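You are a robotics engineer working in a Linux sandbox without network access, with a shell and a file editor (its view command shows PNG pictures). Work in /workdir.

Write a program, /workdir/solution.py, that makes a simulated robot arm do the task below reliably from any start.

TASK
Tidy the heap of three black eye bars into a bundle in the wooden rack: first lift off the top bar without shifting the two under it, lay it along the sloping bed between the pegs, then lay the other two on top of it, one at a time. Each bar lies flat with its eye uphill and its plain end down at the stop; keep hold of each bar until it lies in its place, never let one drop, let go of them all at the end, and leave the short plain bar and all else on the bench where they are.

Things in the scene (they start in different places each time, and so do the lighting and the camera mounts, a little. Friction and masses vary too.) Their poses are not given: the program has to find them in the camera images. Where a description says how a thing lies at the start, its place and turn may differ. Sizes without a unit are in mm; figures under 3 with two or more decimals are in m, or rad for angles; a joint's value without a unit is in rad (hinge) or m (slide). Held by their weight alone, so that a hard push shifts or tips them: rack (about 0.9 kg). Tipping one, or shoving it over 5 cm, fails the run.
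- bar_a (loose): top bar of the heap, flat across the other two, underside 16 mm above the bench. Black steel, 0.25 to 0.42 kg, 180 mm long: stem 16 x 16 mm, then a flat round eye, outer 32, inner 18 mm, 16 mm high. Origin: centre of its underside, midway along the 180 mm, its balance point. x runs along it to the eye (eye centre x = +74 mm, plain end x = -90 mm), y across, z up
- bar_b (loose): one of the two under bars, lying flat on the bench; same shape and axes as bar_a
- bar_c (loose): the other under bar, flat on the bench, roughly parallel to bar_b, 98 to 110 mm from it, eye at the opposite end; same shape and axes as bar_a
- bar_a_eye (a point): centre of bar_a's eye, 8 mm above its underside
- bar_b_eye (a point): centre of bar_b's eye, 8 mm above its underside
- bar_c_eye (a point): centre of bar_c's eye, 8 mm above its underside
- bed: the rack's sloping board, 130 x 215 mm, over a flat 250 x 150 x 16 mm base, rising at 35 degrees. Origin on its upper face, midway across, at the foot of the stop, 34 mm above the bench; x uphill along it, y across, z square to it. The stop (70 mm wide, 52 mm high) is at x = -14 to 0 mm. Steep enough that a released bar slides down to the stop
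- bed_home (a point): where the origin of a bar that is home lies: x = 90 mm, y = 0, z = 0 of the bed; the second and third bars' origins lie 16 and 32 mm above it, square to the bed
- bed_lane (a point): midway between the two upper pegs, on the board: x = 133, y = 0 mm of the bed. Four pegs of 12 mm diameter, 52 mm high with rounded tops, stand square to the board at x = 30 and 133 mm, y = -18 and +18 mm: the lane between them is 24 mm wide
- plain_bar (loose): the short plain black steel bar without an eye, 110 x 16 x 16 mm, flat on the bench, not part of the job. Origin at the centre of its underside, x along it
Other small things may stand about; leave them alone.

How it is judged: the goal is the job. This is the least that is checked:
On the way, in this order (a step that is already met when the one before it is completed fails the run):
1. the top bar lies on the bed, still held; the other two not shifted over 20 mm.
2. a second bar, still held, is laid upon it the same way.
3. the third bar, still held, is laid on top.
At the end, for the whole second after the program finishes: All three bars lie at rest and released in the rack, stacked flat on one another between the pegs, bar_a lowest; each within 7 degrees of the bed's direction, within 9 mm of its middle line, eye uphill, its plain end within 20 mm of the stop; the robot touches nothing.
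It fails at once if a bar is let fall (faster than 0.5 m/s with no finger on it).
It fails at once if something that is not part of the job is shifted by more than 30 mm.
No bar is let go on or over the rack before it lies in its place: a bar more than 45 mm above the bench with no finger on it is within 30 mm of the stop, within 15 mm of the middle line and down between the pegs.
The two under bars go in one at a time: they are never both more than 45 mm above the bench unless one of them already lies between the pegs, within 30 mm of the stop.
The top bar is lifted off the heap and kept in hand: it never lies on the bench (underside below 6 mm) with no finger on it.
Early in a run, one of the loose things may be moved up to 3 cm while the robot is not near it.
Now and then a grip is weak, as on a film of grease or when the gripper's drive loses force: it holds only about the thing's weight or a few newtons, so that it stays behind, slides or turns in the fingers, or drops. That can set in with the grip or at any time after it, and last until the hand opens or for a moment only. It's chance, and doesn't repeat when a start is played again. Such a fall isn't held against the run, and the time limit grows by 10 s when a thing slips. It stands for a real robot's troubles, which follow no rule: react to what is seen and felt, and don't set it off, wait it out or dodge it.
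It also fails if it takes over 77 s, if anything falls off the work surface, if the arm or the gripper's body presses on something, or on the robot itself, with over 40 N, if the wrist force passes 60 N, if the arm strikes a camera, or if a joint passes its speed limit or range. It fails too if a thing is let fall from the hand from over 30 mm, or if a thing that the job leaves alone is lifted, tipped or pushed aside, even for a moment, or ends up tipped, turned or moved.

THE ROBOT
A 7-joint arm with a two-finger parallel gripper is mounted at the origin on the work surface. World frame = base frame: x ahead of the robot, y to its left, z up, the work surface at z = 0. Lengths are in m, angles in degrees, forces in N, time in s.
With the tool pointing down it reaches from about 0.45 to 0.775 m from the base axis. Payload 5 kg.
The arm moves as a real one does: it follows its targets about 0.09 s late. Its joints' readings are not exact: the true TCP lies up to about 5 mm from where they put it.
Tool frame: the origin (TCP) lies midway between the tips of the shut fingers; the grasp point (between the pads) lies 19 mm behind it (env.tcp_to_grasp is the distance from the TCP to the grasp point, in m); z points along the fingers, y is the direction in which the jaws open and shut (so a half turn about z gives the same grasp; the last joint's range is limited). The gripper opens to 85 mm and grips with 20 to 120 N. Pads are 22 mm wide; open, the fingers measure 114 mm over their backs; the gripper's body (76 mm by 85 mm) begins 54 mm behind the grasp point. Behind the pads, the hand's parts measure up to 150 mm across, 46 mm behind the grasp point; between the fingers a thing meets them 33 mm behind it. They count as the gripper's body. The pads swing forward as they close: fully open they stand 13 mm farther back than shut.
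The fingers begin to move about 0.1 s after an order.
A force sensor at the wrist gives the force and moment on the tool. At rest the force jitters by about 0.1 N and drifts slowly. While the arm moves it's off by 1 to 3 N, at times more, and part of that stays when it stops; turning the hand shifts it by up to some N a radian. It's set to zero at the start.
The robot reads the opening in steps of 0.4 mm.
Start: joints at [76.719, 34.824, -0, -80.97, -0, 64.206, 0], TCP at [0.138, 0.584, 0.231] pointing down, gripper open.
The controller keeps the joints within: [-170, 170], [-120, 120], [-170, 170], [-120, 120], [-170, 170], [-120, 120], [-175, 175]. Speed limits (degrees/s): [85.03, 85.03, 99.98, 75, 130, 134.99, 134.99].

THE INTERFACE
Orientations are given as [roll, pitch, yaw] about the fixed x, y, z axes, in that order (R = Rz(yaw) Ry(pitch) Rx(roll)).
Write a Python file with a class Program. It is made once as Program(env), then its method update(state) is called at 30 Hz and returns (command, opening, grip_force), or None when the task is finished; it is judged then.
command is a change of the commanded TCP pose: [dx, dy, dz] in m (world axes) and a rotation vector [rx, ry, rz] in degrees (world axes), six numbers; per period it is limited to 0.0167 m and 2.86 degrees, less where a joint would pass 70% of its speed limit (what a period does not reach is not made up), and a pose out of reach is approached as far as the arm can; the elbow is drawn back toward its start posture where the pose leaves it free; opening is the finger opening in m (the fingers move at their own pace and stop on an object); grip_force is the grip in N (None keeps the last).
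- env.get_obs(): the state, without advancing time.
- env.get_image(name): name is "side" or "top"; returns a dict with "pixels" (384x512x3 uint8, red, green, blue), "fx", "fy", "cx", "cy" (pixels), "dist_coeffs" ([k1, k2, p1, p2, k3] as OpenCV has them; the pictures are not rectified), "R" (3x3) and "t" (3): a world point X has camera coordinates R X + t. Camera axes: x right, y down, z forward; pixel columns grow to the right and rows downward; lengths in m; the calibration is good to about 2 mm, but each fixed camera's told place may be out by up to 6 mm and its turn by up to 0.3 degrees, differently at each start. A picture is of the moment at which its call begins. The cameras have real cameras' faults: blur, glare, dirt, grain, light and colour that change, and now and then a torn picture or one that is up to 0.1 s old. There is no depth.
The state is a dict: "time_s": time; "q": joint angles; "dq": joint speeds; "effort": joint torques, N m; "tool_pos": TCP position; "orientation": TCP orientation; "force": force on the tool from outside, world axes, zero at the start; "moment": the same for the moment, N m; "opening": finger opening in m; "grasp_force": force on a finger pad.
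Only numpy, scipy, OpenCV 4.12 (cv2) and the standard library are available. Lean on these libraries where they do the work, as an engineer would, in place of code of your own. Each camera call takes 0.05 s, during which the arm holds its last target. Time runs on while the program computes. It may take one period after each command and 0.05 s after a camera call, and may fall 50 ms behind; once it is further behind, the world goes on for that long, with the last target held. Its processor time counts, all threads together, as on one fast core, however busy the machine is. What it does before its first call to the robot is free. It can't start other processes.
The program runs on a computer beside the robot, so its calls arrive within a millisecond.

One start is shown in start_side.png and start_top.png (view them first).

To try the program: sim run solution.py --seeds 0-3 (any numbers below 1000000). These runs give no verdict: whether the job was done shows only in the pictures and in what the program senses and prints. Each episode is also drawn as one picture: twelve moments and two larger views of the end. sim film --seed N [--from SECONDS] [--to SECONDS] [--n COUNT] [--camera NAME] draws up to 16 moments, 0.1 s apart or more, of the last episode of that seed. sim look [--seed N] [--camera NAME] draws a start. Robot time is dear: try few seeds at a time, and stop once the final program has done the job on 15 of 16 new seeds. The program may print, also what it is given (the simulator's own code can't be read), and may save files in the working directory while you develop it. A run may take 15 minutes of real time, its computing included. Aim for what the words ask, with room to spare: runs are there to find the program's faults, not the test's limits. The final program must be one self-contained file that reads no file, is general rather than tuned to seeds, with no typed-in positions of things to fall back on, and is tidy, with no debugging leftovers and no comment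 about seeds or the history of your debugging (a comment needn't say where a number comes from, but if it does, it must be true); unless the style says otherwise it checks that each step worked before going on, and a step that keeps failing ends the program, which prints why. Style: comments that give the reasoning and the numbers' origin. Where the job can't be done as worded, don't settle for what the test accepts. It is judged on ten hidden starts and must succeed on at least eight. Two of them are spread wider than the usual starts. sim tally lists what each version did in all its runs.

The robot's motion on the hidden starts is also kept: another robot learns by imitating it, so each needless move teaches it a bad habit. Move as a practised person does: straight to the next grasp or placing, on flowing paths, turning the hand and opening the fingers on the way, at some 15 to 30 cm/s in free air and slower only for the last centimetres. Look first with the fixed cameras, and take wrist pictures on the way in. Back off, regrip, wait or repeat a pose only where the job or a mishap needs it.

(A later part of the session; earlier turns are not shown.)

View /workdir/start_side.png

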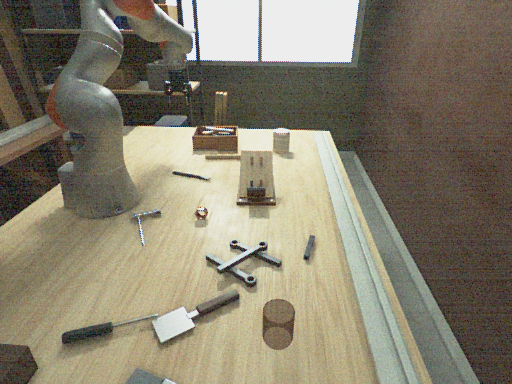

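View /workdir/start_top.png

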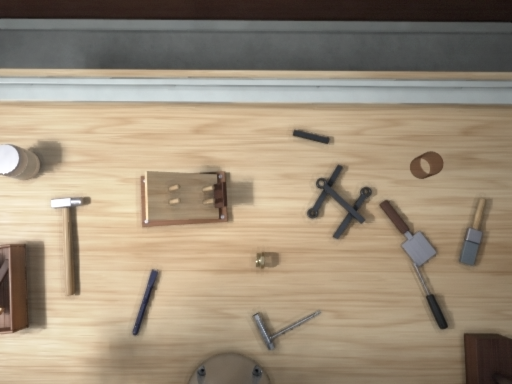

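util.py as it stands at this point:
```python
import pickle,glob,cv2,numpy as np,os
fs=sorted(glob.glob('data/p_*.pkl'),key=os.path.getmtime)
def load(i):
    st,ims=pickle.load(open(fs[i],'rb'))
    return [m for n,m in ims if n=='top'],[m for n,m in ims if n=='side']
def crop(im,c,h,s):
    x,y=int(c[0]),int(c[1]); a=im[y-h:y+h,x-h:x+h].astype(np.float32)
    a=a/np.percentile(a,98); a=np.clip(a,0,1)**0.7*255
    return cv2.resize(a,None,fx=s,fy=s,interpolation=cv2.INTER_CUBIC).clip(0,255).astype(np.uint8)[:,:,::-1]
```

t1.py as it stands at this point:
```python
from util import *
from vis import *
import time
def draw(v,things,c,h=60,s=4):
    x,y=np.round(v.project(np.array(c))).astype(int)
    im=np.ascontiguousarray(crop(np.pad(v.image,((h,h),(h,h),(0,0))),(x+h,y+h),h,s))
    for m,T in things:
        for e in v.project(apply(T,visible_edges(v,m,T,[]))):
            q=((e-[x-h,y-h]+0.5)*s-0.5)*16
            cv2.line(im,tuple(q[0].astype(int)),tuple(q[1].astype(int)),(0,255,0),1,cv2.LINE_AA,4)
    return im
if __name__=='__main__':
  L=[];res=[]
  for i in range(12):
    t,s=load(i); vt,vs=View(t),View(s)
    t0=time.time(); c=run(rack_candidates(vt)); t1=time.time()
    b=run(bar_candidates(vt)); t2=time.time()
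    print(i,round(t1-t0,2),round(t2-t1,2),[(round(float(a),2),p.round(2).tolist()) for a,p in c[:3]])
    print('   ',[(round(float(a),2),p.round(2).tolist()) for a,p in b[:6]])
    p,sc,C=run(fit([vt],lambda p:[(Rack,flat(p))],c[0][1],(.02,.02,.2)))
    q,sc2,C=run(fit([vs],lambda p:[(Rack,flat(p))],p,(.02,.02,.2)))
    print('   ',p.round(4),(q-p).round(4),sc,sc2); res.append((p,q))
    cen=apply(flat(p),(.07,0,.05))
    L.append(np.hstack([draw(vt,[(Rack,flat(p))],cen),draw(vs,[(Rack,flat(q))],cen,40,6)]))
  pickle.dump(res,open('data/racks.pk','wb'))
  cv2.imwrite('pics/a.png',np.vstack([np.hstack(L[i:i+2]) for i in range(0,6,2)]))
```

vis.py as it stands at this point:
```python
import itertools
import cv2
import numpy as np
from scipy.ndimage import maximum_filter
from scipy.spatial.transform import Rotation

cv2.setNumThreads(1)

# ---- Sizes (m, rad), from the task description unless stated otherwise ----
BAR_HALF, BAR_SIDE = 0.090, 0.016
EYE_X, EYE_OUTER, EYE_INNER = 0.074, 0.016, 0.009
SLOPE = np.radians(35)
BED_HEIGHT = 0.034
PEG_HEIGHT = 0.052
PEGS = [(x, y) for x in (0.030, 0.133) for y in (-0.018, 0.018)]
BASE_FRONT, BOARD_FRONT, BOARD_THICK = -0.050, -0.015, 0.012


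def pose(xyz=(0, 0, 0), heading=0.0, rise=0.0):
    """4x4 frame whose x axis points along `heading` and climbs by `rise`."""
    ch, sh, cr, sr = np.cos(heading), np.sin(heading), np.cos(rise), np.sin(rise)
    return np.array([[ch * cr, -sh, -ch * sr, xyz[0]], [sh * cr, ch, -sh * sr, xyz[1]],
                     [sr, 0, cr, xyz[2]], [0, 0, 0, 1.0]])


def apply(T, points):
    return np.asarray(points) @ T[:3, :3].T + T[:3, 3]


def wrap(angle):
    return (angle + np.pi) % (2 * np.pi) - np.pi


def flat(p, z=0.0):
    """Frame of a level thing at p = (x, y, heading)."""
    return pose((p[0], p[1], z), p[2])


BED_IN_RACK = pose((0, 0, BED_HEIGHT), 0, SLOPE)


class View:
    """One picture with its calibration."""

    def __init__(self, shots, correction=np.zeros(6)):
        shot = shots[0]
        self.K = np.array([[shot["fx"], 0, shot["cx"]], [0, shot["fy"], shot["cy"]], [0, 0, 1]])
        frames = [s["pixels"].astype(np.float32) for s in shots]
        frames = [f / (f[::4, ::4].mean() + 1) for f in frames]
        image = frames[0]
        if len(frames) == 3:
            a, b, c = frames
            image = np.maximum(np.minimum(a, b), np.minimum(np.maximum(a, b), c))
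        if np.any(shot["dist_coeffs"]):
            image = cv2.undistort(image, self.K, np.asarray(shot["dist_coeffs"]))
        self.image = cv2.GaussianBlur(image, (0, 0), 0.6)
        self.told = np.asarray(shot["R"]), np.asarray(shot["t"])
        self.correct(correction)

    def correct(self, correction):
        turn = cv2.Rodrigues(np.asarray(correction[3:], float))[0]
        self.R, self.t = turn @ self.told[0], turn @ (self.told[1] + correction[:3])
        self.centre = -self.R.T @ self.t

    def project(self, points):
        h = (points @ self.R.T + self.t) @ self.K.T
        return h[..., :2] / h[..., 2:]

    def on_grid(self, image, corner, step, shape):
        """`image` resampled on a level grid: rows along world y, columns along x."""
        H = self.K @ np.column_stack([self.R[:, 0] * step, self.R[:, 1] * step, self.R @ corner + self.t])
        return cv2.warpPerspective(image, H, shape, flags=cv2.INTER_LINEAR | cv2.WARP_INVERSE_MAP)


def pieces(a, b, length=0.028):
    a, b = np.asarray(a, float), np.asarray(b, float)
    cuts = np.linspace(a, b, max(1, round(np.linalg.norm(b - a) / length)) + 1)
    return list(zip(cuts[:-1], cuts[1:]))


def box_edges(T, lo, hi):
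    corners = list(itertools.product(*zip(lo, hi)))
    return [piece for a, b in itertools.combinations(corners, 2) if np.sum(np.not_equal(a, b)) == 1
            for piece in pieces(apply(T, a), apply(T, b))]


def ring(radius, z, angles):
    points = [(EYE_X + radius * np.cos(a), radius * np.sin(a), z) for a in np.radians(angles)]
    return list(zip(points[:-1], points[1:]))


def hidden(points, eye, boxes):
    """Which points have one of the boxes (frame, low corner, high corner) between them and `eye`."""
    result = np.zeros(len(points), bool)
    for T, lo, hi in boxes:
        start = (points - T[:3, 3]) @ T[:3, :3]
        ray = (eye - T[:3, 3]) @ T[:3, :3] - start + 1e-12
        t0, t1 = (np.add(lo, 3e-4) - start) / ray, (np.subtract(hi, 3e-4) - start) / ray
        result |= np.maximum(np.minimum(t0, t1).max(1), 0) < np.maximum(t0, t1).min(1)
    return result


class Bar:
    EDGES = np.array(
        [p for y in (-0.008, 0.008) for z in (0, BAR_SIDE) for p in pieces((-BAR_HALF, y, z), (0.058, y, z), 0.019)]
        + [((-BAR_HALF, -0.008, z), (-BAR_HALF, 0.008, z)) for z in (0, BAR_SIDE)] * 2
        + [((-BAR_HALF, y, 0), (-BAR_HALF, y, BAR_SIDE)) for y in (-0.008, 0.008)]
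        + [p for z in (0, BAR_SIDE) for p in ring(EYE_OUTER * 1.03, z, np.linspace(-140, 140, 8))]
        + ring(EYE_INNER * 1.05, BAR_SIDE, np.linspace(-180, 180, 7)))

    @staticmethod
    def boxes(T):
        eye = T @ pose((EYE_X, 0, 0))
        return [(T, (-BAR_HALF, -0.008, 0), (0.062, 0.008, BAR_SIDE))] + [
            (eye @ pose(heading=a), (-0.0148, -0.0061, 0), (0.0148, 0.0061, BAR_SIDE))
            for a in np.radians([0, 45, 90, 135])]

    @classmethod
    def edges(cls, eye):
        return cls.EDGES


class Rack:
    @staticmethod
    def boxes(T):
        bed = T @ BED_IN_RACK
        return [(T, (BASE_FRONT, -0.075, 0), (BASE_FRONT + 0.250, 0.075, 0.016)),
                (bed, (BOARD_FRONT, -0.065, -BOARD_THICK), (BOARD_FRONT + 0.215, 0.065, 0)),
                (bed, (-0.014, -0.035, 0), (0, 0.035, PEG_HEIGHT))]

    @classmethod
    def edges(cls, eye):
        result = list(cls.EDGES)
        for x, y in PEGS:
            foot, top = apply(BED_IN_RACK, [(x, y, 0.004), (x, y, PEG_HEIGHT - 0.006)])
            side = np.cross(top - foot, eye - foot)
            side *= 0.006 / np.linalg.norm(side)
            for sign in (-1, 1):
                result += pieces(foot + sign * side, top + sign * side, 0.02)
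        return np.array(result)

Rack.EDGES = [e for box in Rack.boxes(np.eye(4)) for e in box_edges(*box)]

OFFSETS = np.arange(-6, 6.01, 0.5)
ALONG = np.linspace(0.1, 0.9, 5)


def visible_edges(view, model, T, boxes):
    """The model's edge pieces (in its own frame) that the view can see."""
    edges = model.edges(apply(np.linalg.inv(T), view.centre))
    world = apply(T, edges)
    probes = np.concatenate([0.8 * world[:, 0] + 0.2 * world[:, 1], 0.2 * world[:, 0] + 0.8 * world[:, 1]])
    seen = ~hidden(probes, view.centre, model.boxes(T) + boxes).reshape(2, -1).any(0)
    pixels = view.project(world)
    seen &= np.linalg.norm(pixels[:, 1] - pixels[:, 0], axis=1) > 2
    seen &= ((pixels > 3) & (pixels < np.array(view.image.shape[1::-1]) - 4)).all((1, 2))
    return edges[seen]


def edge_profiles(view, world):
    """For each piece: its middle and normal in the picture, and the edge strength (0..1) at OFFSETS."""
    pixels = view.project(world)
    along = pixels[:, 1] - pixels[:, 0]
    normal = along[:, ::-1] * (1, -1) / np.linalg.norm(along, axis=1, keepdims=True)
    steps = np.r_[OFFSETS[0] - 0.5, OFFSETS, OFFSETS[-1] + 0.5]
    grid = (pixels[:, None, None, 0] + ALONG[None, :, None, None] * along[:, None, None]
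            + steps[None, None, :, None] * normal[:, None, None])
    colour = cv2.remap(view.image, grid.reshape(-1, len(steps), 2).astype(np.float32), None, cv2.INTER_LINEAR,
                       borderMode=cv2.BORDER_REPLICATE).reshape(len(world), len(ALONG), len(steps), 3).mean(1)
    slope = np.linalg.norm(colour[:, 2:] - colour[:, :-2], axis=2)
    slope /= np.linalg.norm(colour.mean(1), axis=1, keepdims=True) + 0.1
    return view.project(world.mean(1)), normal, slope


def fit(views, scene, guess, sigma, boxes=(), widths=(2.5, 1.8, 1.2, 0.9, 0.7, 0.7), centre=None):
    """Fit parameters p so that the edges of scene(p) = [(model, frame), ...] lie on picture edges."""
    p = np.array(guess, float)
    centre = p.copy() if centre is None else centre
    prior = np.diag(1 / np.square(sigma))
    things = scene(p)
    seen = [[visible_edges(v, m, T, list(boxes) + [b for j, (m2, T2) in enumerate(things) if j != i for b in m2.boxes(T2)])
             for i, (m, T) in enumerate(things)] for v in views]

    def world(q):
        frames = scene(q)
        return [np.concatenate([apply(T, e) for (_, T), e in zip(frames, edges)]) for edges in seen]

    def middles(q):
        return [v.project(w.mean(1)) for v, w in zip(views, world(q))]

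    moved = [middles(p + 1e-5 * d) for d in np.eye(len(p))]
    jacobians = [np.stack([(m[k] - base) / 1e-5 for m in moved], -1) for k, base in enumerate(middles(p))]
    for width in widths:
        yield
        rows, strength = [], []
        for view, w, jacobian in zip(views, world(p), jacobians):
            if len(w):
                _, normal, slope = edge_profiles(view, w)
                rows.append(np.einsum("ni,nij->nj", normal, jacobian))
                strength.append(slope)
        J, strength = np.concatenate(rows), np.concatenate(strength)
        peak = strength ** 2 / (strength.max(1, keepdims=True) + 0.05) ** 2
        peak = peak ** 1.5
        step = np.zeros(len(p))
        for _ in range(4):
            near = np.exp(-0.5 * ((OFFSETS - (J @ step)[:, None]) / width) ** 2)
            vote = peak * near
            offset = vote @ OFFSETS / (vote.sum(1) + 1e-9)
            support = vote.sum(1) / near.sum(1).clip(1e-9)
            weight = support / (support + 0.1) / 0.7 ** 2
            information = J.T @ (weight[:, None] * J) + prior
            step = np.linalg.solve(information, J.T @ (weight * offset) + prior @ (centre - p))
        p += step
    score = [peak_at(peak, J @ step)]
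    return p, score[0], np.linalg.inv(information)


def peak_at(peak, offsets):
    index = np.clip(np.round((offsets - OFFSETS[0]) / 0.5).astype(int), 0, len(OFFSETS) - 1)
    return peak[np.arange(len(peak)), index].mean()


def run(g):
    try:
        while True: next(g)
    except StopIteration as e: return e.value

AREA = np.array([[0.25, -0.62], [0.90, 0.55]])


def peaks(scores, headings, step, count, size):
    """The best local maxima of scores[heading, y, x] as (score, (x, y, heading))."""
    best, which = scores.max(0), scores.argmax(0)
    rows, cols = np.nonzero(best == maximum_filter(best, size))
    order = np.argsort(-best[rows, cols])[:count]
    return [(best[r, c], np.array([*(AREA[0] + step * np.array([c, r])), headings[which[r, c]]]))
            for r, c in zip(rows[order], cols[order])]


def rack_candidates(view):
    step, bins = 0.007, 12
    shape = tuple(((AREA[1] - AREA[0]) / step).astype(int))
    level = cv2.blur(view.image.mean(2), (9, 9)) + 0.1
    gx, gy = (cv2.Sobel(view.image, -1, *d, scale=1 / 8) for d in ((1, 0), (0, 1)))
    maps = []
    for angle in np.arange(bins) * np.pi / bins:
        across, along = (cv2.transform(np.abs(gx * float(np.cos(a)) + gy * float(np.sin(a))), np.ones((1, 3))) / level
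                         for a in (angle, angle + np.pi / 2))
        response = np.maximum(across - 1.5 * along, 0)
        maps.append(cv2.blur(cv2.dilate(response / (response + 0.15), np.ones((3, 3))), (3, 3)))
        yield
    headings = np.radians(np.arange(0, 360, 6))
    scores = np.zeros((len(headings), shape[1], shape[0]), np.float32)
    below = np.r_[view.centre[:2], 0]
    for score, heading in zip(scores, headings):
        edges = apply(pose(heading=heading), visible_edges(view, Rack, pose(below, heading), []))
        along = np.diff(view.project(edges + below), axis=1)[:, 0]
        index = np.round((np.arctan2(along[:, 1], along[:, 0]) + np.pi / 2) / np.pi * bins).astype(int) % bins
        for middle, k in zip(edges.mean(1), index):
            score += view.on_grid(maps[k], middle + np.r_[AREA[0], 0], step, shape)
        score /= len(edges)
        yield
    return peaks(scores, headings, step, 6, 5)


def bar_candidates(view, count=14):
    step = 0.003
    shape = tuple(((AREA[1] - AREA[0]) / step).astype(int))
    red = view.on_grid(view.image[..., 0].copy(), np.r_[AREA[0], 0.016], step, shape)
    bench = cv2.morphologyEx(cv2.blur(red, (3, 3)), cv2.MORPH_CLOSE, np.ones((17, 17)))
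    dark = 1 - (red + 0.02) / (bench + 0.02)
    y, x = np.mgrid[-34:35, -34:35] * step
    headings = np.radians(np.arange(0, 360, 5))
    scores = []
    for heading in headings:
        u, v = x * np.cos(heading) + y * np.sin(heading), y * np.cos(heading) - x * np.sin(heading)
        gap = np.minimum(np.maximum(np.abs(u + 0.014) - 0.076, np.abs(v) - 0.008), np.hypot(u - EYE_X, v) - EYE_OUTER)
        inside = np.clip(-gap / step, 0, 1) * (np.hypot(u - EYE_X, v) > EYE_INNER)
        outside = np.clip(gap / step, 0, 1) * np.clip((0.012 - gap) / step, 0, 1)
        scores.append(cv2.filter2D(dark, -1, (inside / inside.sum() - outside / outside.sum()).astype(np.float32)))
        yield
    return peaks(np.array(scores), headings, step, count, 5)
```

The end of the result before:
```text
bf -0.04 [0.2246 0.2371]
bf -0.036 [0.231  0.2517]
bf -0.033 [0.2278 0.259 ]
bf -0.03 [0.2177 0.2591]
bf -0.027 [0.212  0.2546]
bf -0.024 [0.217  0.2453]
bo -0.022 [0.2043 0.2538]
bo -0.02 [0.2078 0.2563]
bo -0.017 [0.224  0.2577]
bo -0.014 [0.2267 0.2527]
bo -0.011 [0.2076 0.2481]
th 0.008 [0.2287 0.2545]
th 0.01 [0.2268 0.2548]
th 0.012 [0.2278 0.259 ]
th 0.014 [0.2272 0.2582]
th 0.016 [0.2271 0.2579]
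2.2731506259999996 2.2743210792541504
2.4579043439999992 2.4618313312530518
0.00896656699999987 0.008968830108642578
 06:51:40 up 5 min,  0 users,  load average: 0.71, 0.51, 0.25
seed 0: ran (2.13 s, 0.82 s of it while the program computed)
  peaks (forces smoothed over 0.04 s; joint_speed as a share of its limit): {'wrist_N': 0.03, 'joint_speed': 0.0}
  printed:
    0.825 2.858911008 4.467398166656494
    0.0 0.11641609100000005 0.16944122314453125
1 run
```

```bash
cd /workdir; cat > t3.py <<'E'
from util import *
from vis import *
cs=[(.57,-.15),(.55,-.1),(.47,-.28),(.52,-.28),(.45,-.19),(.5,-.29),(.55,-.17),(.49,-.3),(.55,-.19),(.54,-.18),(.47,-.2),(.47,-.28)]
L=[]
for i in range(12):
    v=View(load(i)[0])
    im=v.on_grid(v.image,np.r_[cs[i][0]-.15,cs[i][1]-.15,.02],.003,(100,100))
    red=im[...,0]
    bench=cv2.morphologyEx(cv2.blur(red,(3,3)),cv2.MORPH_CLOSE,np.ones((17,17)))
    dark=1-(red+.02)/(bench+.02)
    warm=im[...,0]+im[...,1]-2*im[...,2]
    warm=cv2.blur(warm,(2,2))
    wb=cv2.morphologyEx(cv2.blur(warm,(3,3)),cv2.MORPH_CLOSE,np.ones((17,17)))
    ch=(warm+.01)/(im.sum(2)+.02); cb=cv2.morphologyEx(cv2.blur(ch,(3,3)),cv2.MORPH_CLOSE,np.ones((17,17)))
    L.append(np.hstack([dark,1-ch/cb]))
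cv2.imwrite('pics/a.png',cv2.resize(np.vstack([np.hstack(L[i:i+3]) for i in range(0,12,3)]).clip(0,1.2)*210,None,fx=2.6,fy=2.6))
E
python3 t3.py
```

View /workdir/pics/a.png

```text
[ WARN:0@1.531] global loadsave.cpp:1063 imwrite_ Unsupported depth image for selected encoder is fallbacked to CV_8U.
```

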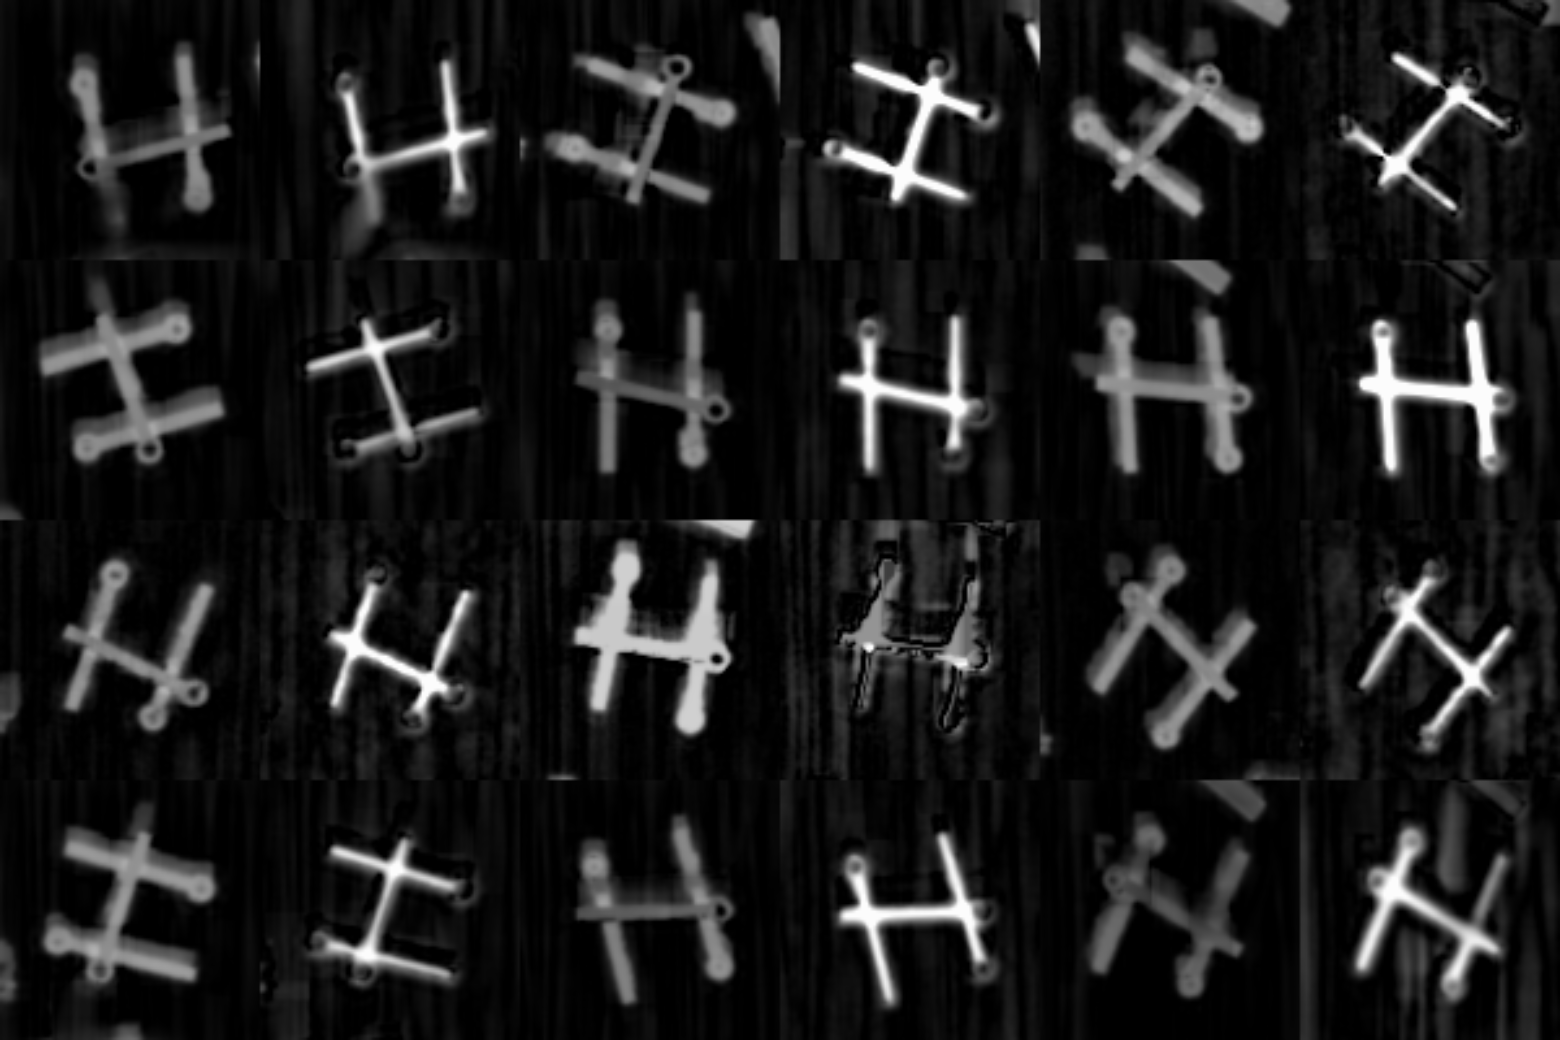

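```bash
cd /workdir; python3 - <<'E'
s=open('vis.py').read()
s=s[:s.index('OFFSETS = np.arange')]
s=s.replace('-0.050, -0.015, 0.012','-0.035, -0.015, 0.012').replace('from scipy.ndimage','from scipy import fft\nfrom scipy.ndimage')
s=s.replace('''        self.told =''','''        self.level = cv2.blur(cv2.transform(self.image, np.ones((1, 3))), (11, 11)) / 3 ** 0.5 + 0.1
        self.slopes = [cv2.Sobel(self.image, -1, dx, 1 - dx, ksize=1, scale=0.5) for dx in (1, 0)]
        self.told =''')
s+='''
def visible_edges(view, model, T, boxes):
    """The model's edge pieces (in its own frame) that the view can see."""
    edges = model.edges(apply(np.linalg.inv(T), view.centre))
    world = apply(T, edges)
    probes = np.concatenate([0.8 * world[:, 0] + 0.2 * world[:, 1], 0.2 * world[:, 0] + 0.8 * world[:, 1]])
    seen = ~hidden(probes, view.centre, model.boxes(T) + list(boxes)).reshape(2, -1).any(0)
    pixels = view.project(world)
    seen &= np.linalg.norm(pixels[:, 1] - pixels[:, 0], axis=1) > 2
    seen &= ((pixels > 3) & (pixels < np.array(view.image.shape[1::-1]) - 4)).all((1, 2))
    return edges[seen]


def sample(image, pixels):
    grid = pixels.reshape(len(pixels), -1, 2).astype(np.float32)
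    values = cv2.remap(image, grid, None, cv2.INTER_LINEAR, borderMode=cv2.BORDER_REPLICATE)
    return values.reshape(pixels.shape[:-1] + image.shape[2:])


def normals(ends):
    along = ends[..., 1, :] - ends[..., 0, :]
    return along[..., ::-1] * (1, -1) / np.linalg.norm(along, axis=-1, keepdims=True)


def match(views, model, frames, boxes=()):
    frames = np.asarray(frames)
    total, count = np.zeros(len(frames)), 0
    for view in views:
        edges = visible_edges(view, model, frames[0], boxes)
        if len(edges):
            world = edges.reshape(-1, 3) @ frames[:, :3, :3].transpose(0, 2, 1) + frames[:, None, :3, 3]
            ends = view.project(world).reshape(len(frames), -1, 2, 2).astype(np.float32)
            middle, normal = ends.mean(2), normals(ends).astype(np.float32)
            gx, gy = (sample(slope, middle) for slope in view.slopes)
            nx, ny = normal[..., :1], normal[..., 1:]
            across, along = (np.linalg.norm(g, axis=2) for g in (gx * nx + gy * ny, gx * ny - gy * nx))
            strength = np.maximum(across - along, 0) / sample(view.level, middle)
            total += (strength / (strength + 0.08)).sum(1)
            count += len(edges)
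    return total / max(count, 1), count


def best_match(views, model, frame_of, guess, spans, steps, boxes=()):
    axes = [np.arange(-round(span / step), round(span / step) + 1) * step for span, step in zip(spans, steps)]
    trials = np.array([guess] + [np.add(guess, d) for d in itertools.product(*axes)])
    scores, _ = match(views, model, [frame_of(p) for p in trials], boxes)
    return trials[scores.argmax()], scores.max()


OFFSETS = np.arange(-4, 4.01, 0.5)


def edge_profiles(view, world):
    ends = view.project(world)
    normal = normals(ends)
    steps = np.r_[OFFSETS[0] - 0.5, OFFSETS, OFFSETS[-1] + 0.5]
    points = ends[:, None, 0] + np.linspace(0.1, 0.9, 5)[:, None] * (ends[:, None, 1] - ends[:, None, 0])
    colour = sample(view.image, points[:, :, None] + steps[:, None] * normal[:, None, None]).mean(1)
    slope = np.linalg.norm(colour[:, 2:] - colour[:, :-2], axis=2)
    slope /= np.linalg.norm(colour.mean(1), axis=1, keepdims=True) + 0.1
    return normal, (slope / (slope.max(1, keepdims=True) + 0.05)) ** 3


def fit(views, scene, guess, sigma, boxes=(), expected=None):
    p = np.array(guess, float)
    expected = p.copy() if expected is None else expected
    prior = np.diag(1 / np.square(sigma))
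    things = scene(p)
    solids = [model.boxes(T) for model, T in things]
    seen = [[visible_edges(view, model, T, list(boxes) + sum(solids[:i] + solids[i + 1:], []))
             for i, (model, T) in enumerate(things)] for view in views]

    def world(q):
        frames = [T for _, T in scene(q)]
        return [np.concatenate([apply(T, e) for T, e in zip(frames, edges)]) for edges in seen]

    def middles(q):
        return np.concatenate([view.project(w.mean(1)) for view, w in zip(views, world(q))])

    base = middles(p)
    if len(base) == 0:
        return p
    jacobian = np.stack([(middles(p + 1e-5 * d) - base) / 1e-5 for d in np.eye(len(p))], -1)
    for width in (1.5, 1.2, 0.9, 0.7, 0.7):
        found = [edge_profiles(view, w) for view, w in zip(views, world(p)) if len(w)]
        normal, strength = (np.concatenate(part) for part in zip(*found))
        J = np.einsum("ni,nij->nj", normal, jacobian)
        step = np.zeros(len(p))
        for _ in range(5):
            near = np.exp(-0.5 * ((OFFSETS - (J @ step)[:, None]) / width) ** 2)
            vote = strength * near
            offset = vote @ OFFSETS / (vote.sum(1) + 1e-9)
            support = vote.sum(1) / (near.sum(1) + 1e-9)
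            weight = support / (support + 0.1) / 0.7 ** 2
            step = np.linalg.solve(J.T @ (weight[:, None] * J) + prior,
                                   J.T @ (weight * offset) + prior @ (expected - p))
        p += step
    scene(p)
    return p


def run(g):
    try:
        while True: next(g)
    except StopIteration as e: return e.value

AREA = np.array([[0.24, -0.60], [0.888, 0.552]])


def grid_shape(step):
    return tuple(np.round((AREA[1] - AREA[0]) / step).astype(int))


def peaks(scores, headings, step, count, size):
    """The best local maxima of scores[heading, y, x] as (x, y, heading)."""
    best = scores.max(0)
    rows, cols = np.nonzero(best == maximum_filter(best, size))
    order = np.argsort(-best[rows, cols])[:count]
    return [np.array([*(AREA[0] + step * np.array([c, r])), headings[scores[:, r, c].argmax()]])
            for r, c in zip(rows[order], cols[order])]


def find_rack(top):
    step, bins, layer, pad = 0.006, 12, 0.015, 42
    width, height = grid_shape(step)
    maps = []
    for angle in np.arange(bins) * np.pi / bins:
        across, along = (cv2.transform(np.abs(cv2.addWeighted(top.slopes[0], np.cos(a), top.slopes[1], np.sin(a), 0)),
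                                       np.ones((1, 3))) for a in (angle, angle + np.pi / 2))
        strength = np.maximum(across - 1.5 * along, 0) / top.level
        strength = cv2.blur(cv2.dilate(strength / (strength + 0.08), np.ones((3, 3))), (3, 3))
        maps.append([top.on_grid(strength, np.r_[AREA[0] - pad * step, z], step, (width + 2 * pad, height + 2 * pad))
                     for z in np.arange(11) * layer])
        yield
    headings = np.radians(np.arange(0, 360, 6))
    scores = np.zeros((len(headings), height, width), np.float32)
    below = np.r_[top.centre[:2], 0]
    for i, heading in enumerate(headings):
        edges = apply(pose(heading=heading), visible_edges(top, Rack, pose(below, heading), []))
        normal = normals(top.project(edges + below))
        directions = np.round(np.arctan2(normal[:, 1], normal[:, 0]) / np.pi * bins).astype(int) % bins
        cells = np.round(edges.mean(1) / (step, step, layer)).astype(int) + (pad, pad, 0)
        for (x, y, z), direction in zip(cells, directions):
            scores[i] += maps[direction][z][y:y + height, x:x + width]
        scores[i] /= len(edges)
        if i % 15 == 14:
            yield
    results = []
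    for guess in peaks(scores, headings, step, 3, 7):
        results.append(best_match([top], Rack, flat, guess, (0.009, 0.009, 0.06), (0.003, 0.003, 0.02)))
        yield
    return max(results, key=lambda r: r[1])


class BarFinder:
    STEP = 0.003
    HEADINGS = np.radians(np.arange(0, 360, 5))

    def __init__(self):
        width, height = grid_shape(self.STEP)
        y, x = np.meshgrid(fft.fftfreq(height) * height * self.STEP, fft.fftfreq(width) * width * self.STEP, indexing="ij")
        self.templates = []
        for heading in self.HEADINGS:
            u, v = x * np.cos(heading) + y * np.sin(heading), y * np.cos(heading) - x * np.sin(heading)
            radius = np.hypot(u - EYE_X, v)
            gap = np.minimum(np.maximum(np.abs(u + 0.014) - 0.076, np.abs(v) - 0.008), radius - EYE_OUTER)
            inside = np.clip(-gap / self.STEP, 0, 1) * (radius > EYE_INNER)
            outside = np.clip(gap / self.STEP, 0, 1) * np.clip((0.012 - gap) / self.STEP, 0, 1)
            self.templates.append(fft.rfft2((inside / inside.sum() - outside / outside.sum()).astype(np.float32)).conj())

    def scores(self, top):
        image = top.on_grid(top.image, np.r_[AREA[0], 0.020], self.STEP, grid_shape(self.STEP))
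        red, green, blue = cv2.split(image)
        warmth = (cv2.blur(red + green - 2 * blue, (3, 3)) + 0.01) / (red + green + blue + 0.02)
        steel = 0
        for cue, weight in ((red, 1.0), (warmth, 0.4)):
            bench = cv2.morphologyEx(cv2.blur(cue, (3, 3)), cv2.MORPH_CLOSE, np.ones((17, 17)))
            steel = steel + weight * np.clip((bench - cue) / (np.abs(bench) + 0.03), 0, 1)
        spectrum = fft.rfft2(steel)
        return np.array([fft.irfft2(spectrum * template, steel.shape) for template in self.templates])

    def best_in(self, scores, frame, xs, ys, turns):
        """Best (score, place) among offsets given in a level frame."""
        x, y, turn = (a.ravel() for a in np.meshgrid(xs, ys, np.radians(turns)))
        spots = apply(flat(frame), np.column_stack([x, y, 0 * x]))[:, :2]
        col, row = np.clip(np.round((spots - AREA[0]) / self.STEP).astype(int), 0, np.array(scores.shape[:0:-1]) - 1).T
        layer = np.round((frame[2] + turn) / self.HEADINGS[1]).astype(int) % len(self.HEADINGS)
        best = scores[layer, row, col].argmax()
        return scores[layer[best], row[best], col[best]], np.r_[spots[best], frame[2] + turn[best]]

    def heap(self, top):
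        scores = self.scores(top)
        along, gaps = np.arange(-0.060, 0.061, 0.003), np.arange(0.080, 0.135, 0.003)
        heaps = []
        for b in peaks(scores, self.HEADINGS, self.STEP, 25, 9):
            score_b, _ = self.best_in(scores, b, [0], [0], [0])
            for side in (-1, 1):
                score_c, c = self.best_in(scores, b, along, side * gaps, np.r_[-20:21:5, 160:201:5])
                middle = np.r_[(b[:2] + c[:2]) / 2, b[2]]
                score_a, a = self.best_in(scores, middle, along, along[7:-7], np.r_[50:131:5, 230:311:5])
                parts = [score_a, score_b, score_c]
                heaps.append((np.mean(parts) + min(parts), [a, b, c]))
        return max(heaps, key=lambda h: h[0])


def settle_bar(views, guess, z, boxes, flips=(0, np.pi)):
    trials = [best_match(views, Bar, lambda p: flat(p, z), guess + (0, 0, flip), (0.010, 0.010, 0.07), (0.0025, 0.0025, 0.035), boxes) for flip in flips]
    return trials
'''
open('vis.py','w').write(s)
E
cat > t4.py <<'E'
from util import *
from vis import *
from t1 import draw
import time
F=BarFinder();L=[]
for i in range(12):
    t,s=load(i); t0=time.process_time(); vt,vs=View(t),View(s)
    t1=time.process_time(); r,rs=run(find_rack(vt)); t2=time.process_time()
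    sc,H=F.heap(vt); t3=time.process_time()
    Z=[.016,0,0]; out=[]
    for k in range(3):
        bx=[b for j in range(3) if j!=k for b in Bar.boxes(flat(H[j],Z[j]))]
        tr=settle_bar([vt],H[k],Z[k],bx); out.append([round(x[1],2) for x in tr]); H[k]=max(tr,key=lambda x:x[1])[0]
    t4=time.process_time()
    things=lambda p:[(Rack,flat(p[:3]))]+[(Bar,flat(p[3+3*k:6+3*k],Z[k])) for k in range(3)]
    p=fit([vt],things,np.r_[r,*H],[.01,.01,.1]*4)
    def sidescore(c):
        vs.correct(c); return sum(match([vs],m,[T])[0][0] for m,T in things(p))
    sh=[]
    for m,T in things(p)[:2]:
        sh.append(best_match([vs],m,lambda d:pose(vs.R[:2].T@d)@T,np.zeros(2),(.018,.018),(.002,.002))[0])
    def scene(q):
        vt.correct(q[12:18]); vs.correct(q[18:]); return things(q)
    cs=[.003]*3+[.0026]*3
    g=np.r_[p,np.zeros(6),np.mean(sh,0),np.zeros(4)]
    q=fit([vt,vs],scene,g,[.05,.05,.3]*4+cs*2,expected=np.r_[p,np.zeros(12)])
    t5=time.process_time()
    print(i,np.diff([t0,t1,t2,t3,t4,t5]).round(2),round(rs,2),round(float(sc),2),np.array(out).tolist(),np.round(sh,3).tolist(),'\n   ',((q[:12]-p)*1000).round(1),[[match([v],m,[T])[0][0].round(2).item() for m,T in things(q)] for v in (vt,vs)])
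    a,b,c=q[3:12].reshape(3,3); print('    rack',q[:3].round(3),'c in b',apply(np.linalg.inv(flat(b)),np.r_[c[:2],0]).round(3),np.degrees(wrap(c[2]-b[2])).round(),'a in b',apply(np.linalg.inv(flat(b)),np.r_[a[:2],0]).round(3),np.degrees(wrap(a[2]-b[2])).round())
    L.append(np.hstack([draw(v,things(q)[1:],np.r_[q[3:5],0],48,3) for v in (vt,vs)]))
cv2.imwrite('pics/a.png',np.vstack([np.hstack(L[i:i+3]) for i in range(0,12,3)]))
E
OMP_NUM_THREADS=1 python3 t4.py
```

View /workdir/pics/a.png

```text
0 [0.18 1.39 1.16 0.07 0.09] 0.42 0.95 [[0.55, 0.48], [0.45, 0.35], [0.59, 0.49]] [[-0.002, 0.002], [-0.002, 0.002]] 
    [-0.6  0.1 -0.  -0.3  0.2  1.5 -1.6  1.3 16.8 -1.2  0.4 -1.8] [[0.42, 0.53, 0.44, 0.55], [0.54, 0.64, 0.45, 0.45]]
    rack [0.539 0.042 1.231] c in b [-0.01   0.109  0.   ] -174.0 a in b [-0.02  0.06  0.  ] -93.0
1 [0.04 0.7  0.37 0.07 0.09] 0.51 1.18 [[0.55, 0.53], [0.59, 0.51], [0.62, 0.5]] [[0.004, 0.006], [0.004, 0.008]] 
    [ 1.4 -3.5 -5.5  1.6 -3.7 -2.1  1.6 -4.1 -1.   2.  -3.6  1.4] [[0.51, 0.54, 0.55, 0.57], [0.52, 0.48, 0.52, 0.56]]
    rack [0.584 0.132 1.881] c in b [0.002 0.098 0.   ] 180.0 a in b [0.009 0.044 0.   ] -92.0
2 [0.01 0.34 0.34 0.07 0.09] 0.54 1.19 [[0.56, 0.52], [0.69, 0.59], [0.65, 0.61]] [[0.004, -0.002], [0.004, -0.002]] 
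    [2.2 0.2 1.4 1.9 1.3 3.7 1.3 0.7 2.  2.  1.  0.4] [[0.56, 0.55, 0.65, 0.63], [0.54, 0.61, 0.58, 0.59]]
    rack [0.598 0.13  1.288] c in b [-0.012  0.105  0.   ] -175.0 a in b [-0.005  0.052  0.   ] -81.0
3 [0.02 0.44 0.39 0.06 0.09] 0.45 0.96 [[0.58, 0.46], [0.65, 0.53], [0.64, 0.53]] [[0.0, 0.002], [0.0, 0.006]] 
    [ 1.  -3.2  1.4  0.8 -3.8  0.2  1.4 -3.9  0.   1.1 -3.4  1.9] [[0.44, 0.59, 0.58, 0.6], [0.4, 0.53, 0.59, 0.5]]
    rack [0.6   0.204 1.276] c in b [0.008 0.103 0.   ] -180.0 a in b [-0.003  0.053  0.   ] 87.0
4 [0.02 0.38 0.27 0.07 0.08] 0.49 0.95 [[0.56, 0.42], [0.6, 0.45], [0.58, 0.47]] [[0.004, 0.002], [0.006, 0.0]] 
    [ 2.6  6.  -0.9  2.6  6.9 -0.1  2.6  6.9  2.5  3.   7.1 -6.7] [[0.51, 0.57, 0.53, 0.54], [0.59, 0.6, 0.4, 0.47]]
    rack [0.575 0.133 1.635] c in b [0.006 0.099 0.   ] 179.0 a in b [0.009 0.047 0.   ] -78.0
5 [0.01 0.33 0.22 0.06 0.08] 0.45 1.15 [[0.56, 0.46], [0.62, 0.52], [0.62, 0.51]] [[-0.004, -0.004], [-0.002, 0.0]] 
    [ 0.   0.8  6.5  1.4 -0.2  3.1  1.4 -0.5  0.1  1.7  0.   8.2] [[0.47, 0.56, 0.58, 0.54], [0.47, 0.54, 0.5, 0.54]]
    rack [0.641 0.08  1.421] c in b [-0.008  0.11   0.   ] 177.0 a in b [-0.003  0.055  0.   ] 100.0
6 [0.01 0.31 0.21 0.06 0.08] 0.44 1.17 [[0.57, 0.52], [0.66, 0.55], [0.67, 0.5]] [[0.004, -0.002], [0.0, -0.004]] 
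    [ 0.6  4.6  0.3 -1.   4.8 -4.6 -0.9  4.8 -2.3 -1.1  5.   0.8] [[0.44, 0.56, 0.62, 0.64], [0.5, 0.54, 0.48, 0.47]]
    rack [0.525 0.182 1.483] c in b [0.012 0.099 0.   ] 175.0 a in b [0.027 0.042 0.   ] -86.0
7 [0.02 0.3  0.22 0.06 0.08] 0.69 1.13 [[0.64, 0.56], [0.63, 0.6], [0.66, 0.58]] [[0.0, 0.002], [0.0, 0.002]] 
    [ 0.5 -0.5 -0.9 -0.2  0.2 -2.2  0.8  0.2  7.3  0.2  0.6 -0.3] [[0.7, 0.65, 0.58, 0.62], [0.5, 0.65, 0.51, 0.44]]
    rack [0.453 0.105 1.77 ] c in b [-0.012  0.102  0.   ] -177.0 a in b [0.003 0.054 0.   ] -89.0
8 [0.01 0.32 0.23 0.06 0.08] 0.45 1.1 [[0.5, 0.45], [0.63, 0.52], [0.64, 0.53]] [[-0.012, 0.002], [-0.006, 0.0]] 
    [-4.9  1.2  2.3 -3.8  1.4  1.2 -4.   1.7  3.6 -3.8  1.2  4.6] [[0.43, 0.5, 0.56, 0.6], [0.52, 0.51, 0.53, 0.46]]
    rack [7.150e-01 1.000e-03 1.768e+00] c in b [-0.008  0.103  0.   ] 174.0 a in b [-0.019  0.054  0.   ] 99.0
9 [0.01 0.3  0.23 0.06 0.09] 0.53 1.02 [[0.53, 0.43], [0.66, 0.55], [0.65, 0.57]] [[-0.002, -0.002], [-0.002, -0.004]] 
    [-1.3  1.7  0.4 -1.1  2.3  0.9 -1.5  2.   1.8 -1.7  2.1 -1.9] [[0.53, 0.55, 0.61, 0.6], [0.49, 0.52, 0.47, 0.52]]
    rack [0.482 0.016 1.383] c in b [0.002 0.103 0.   ] -178.0 a in b [0.013 0.052 0.   ] -86.0
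10 [0.01 0.31 0.24 0.06 0.08] 0.47 0.95 [[0.47, 0.45], [0.56, 0.47], [0.56, 0.48]] [[0.002, -0.006], [0.002, -0.004]] 
    [ 1.5  1.9  2.   1.   1.9 -4.2  1.   1.8 -0.1  1.3  1.6  4.6] [[0.49, 0.47, 0.54, 0.55], [0.38, 0.51, 0.32, 0.43]]
    rack [0.511 0.17  1.325] c in b [-0.     0.109  0.   ] 178.0 a in b [0.004 0.053 0.   ] 103.0
11 [0.02 0.34 0.23 0.06 0.08] 0.39 0.78 [[0.4, 0.32], [0.48, 0.4], [0.43, 0.34]] [[0.004, -0.002], [0.008, -0.002]] 
    [3.1 0.9 3.6 3.8 1.  2.2 3.5 0.5 8.9 4.2 1.2 7.8] [[0.4, 0.41, 0.46, 0.39], [0.42, 0.53, 0.43, 0.39]]
    rack [0.463 0.022 1.243] c in b [0.011 0.105 0.   ] -180.0 a in b [0.003 0.056 0.   ] -82.0
```

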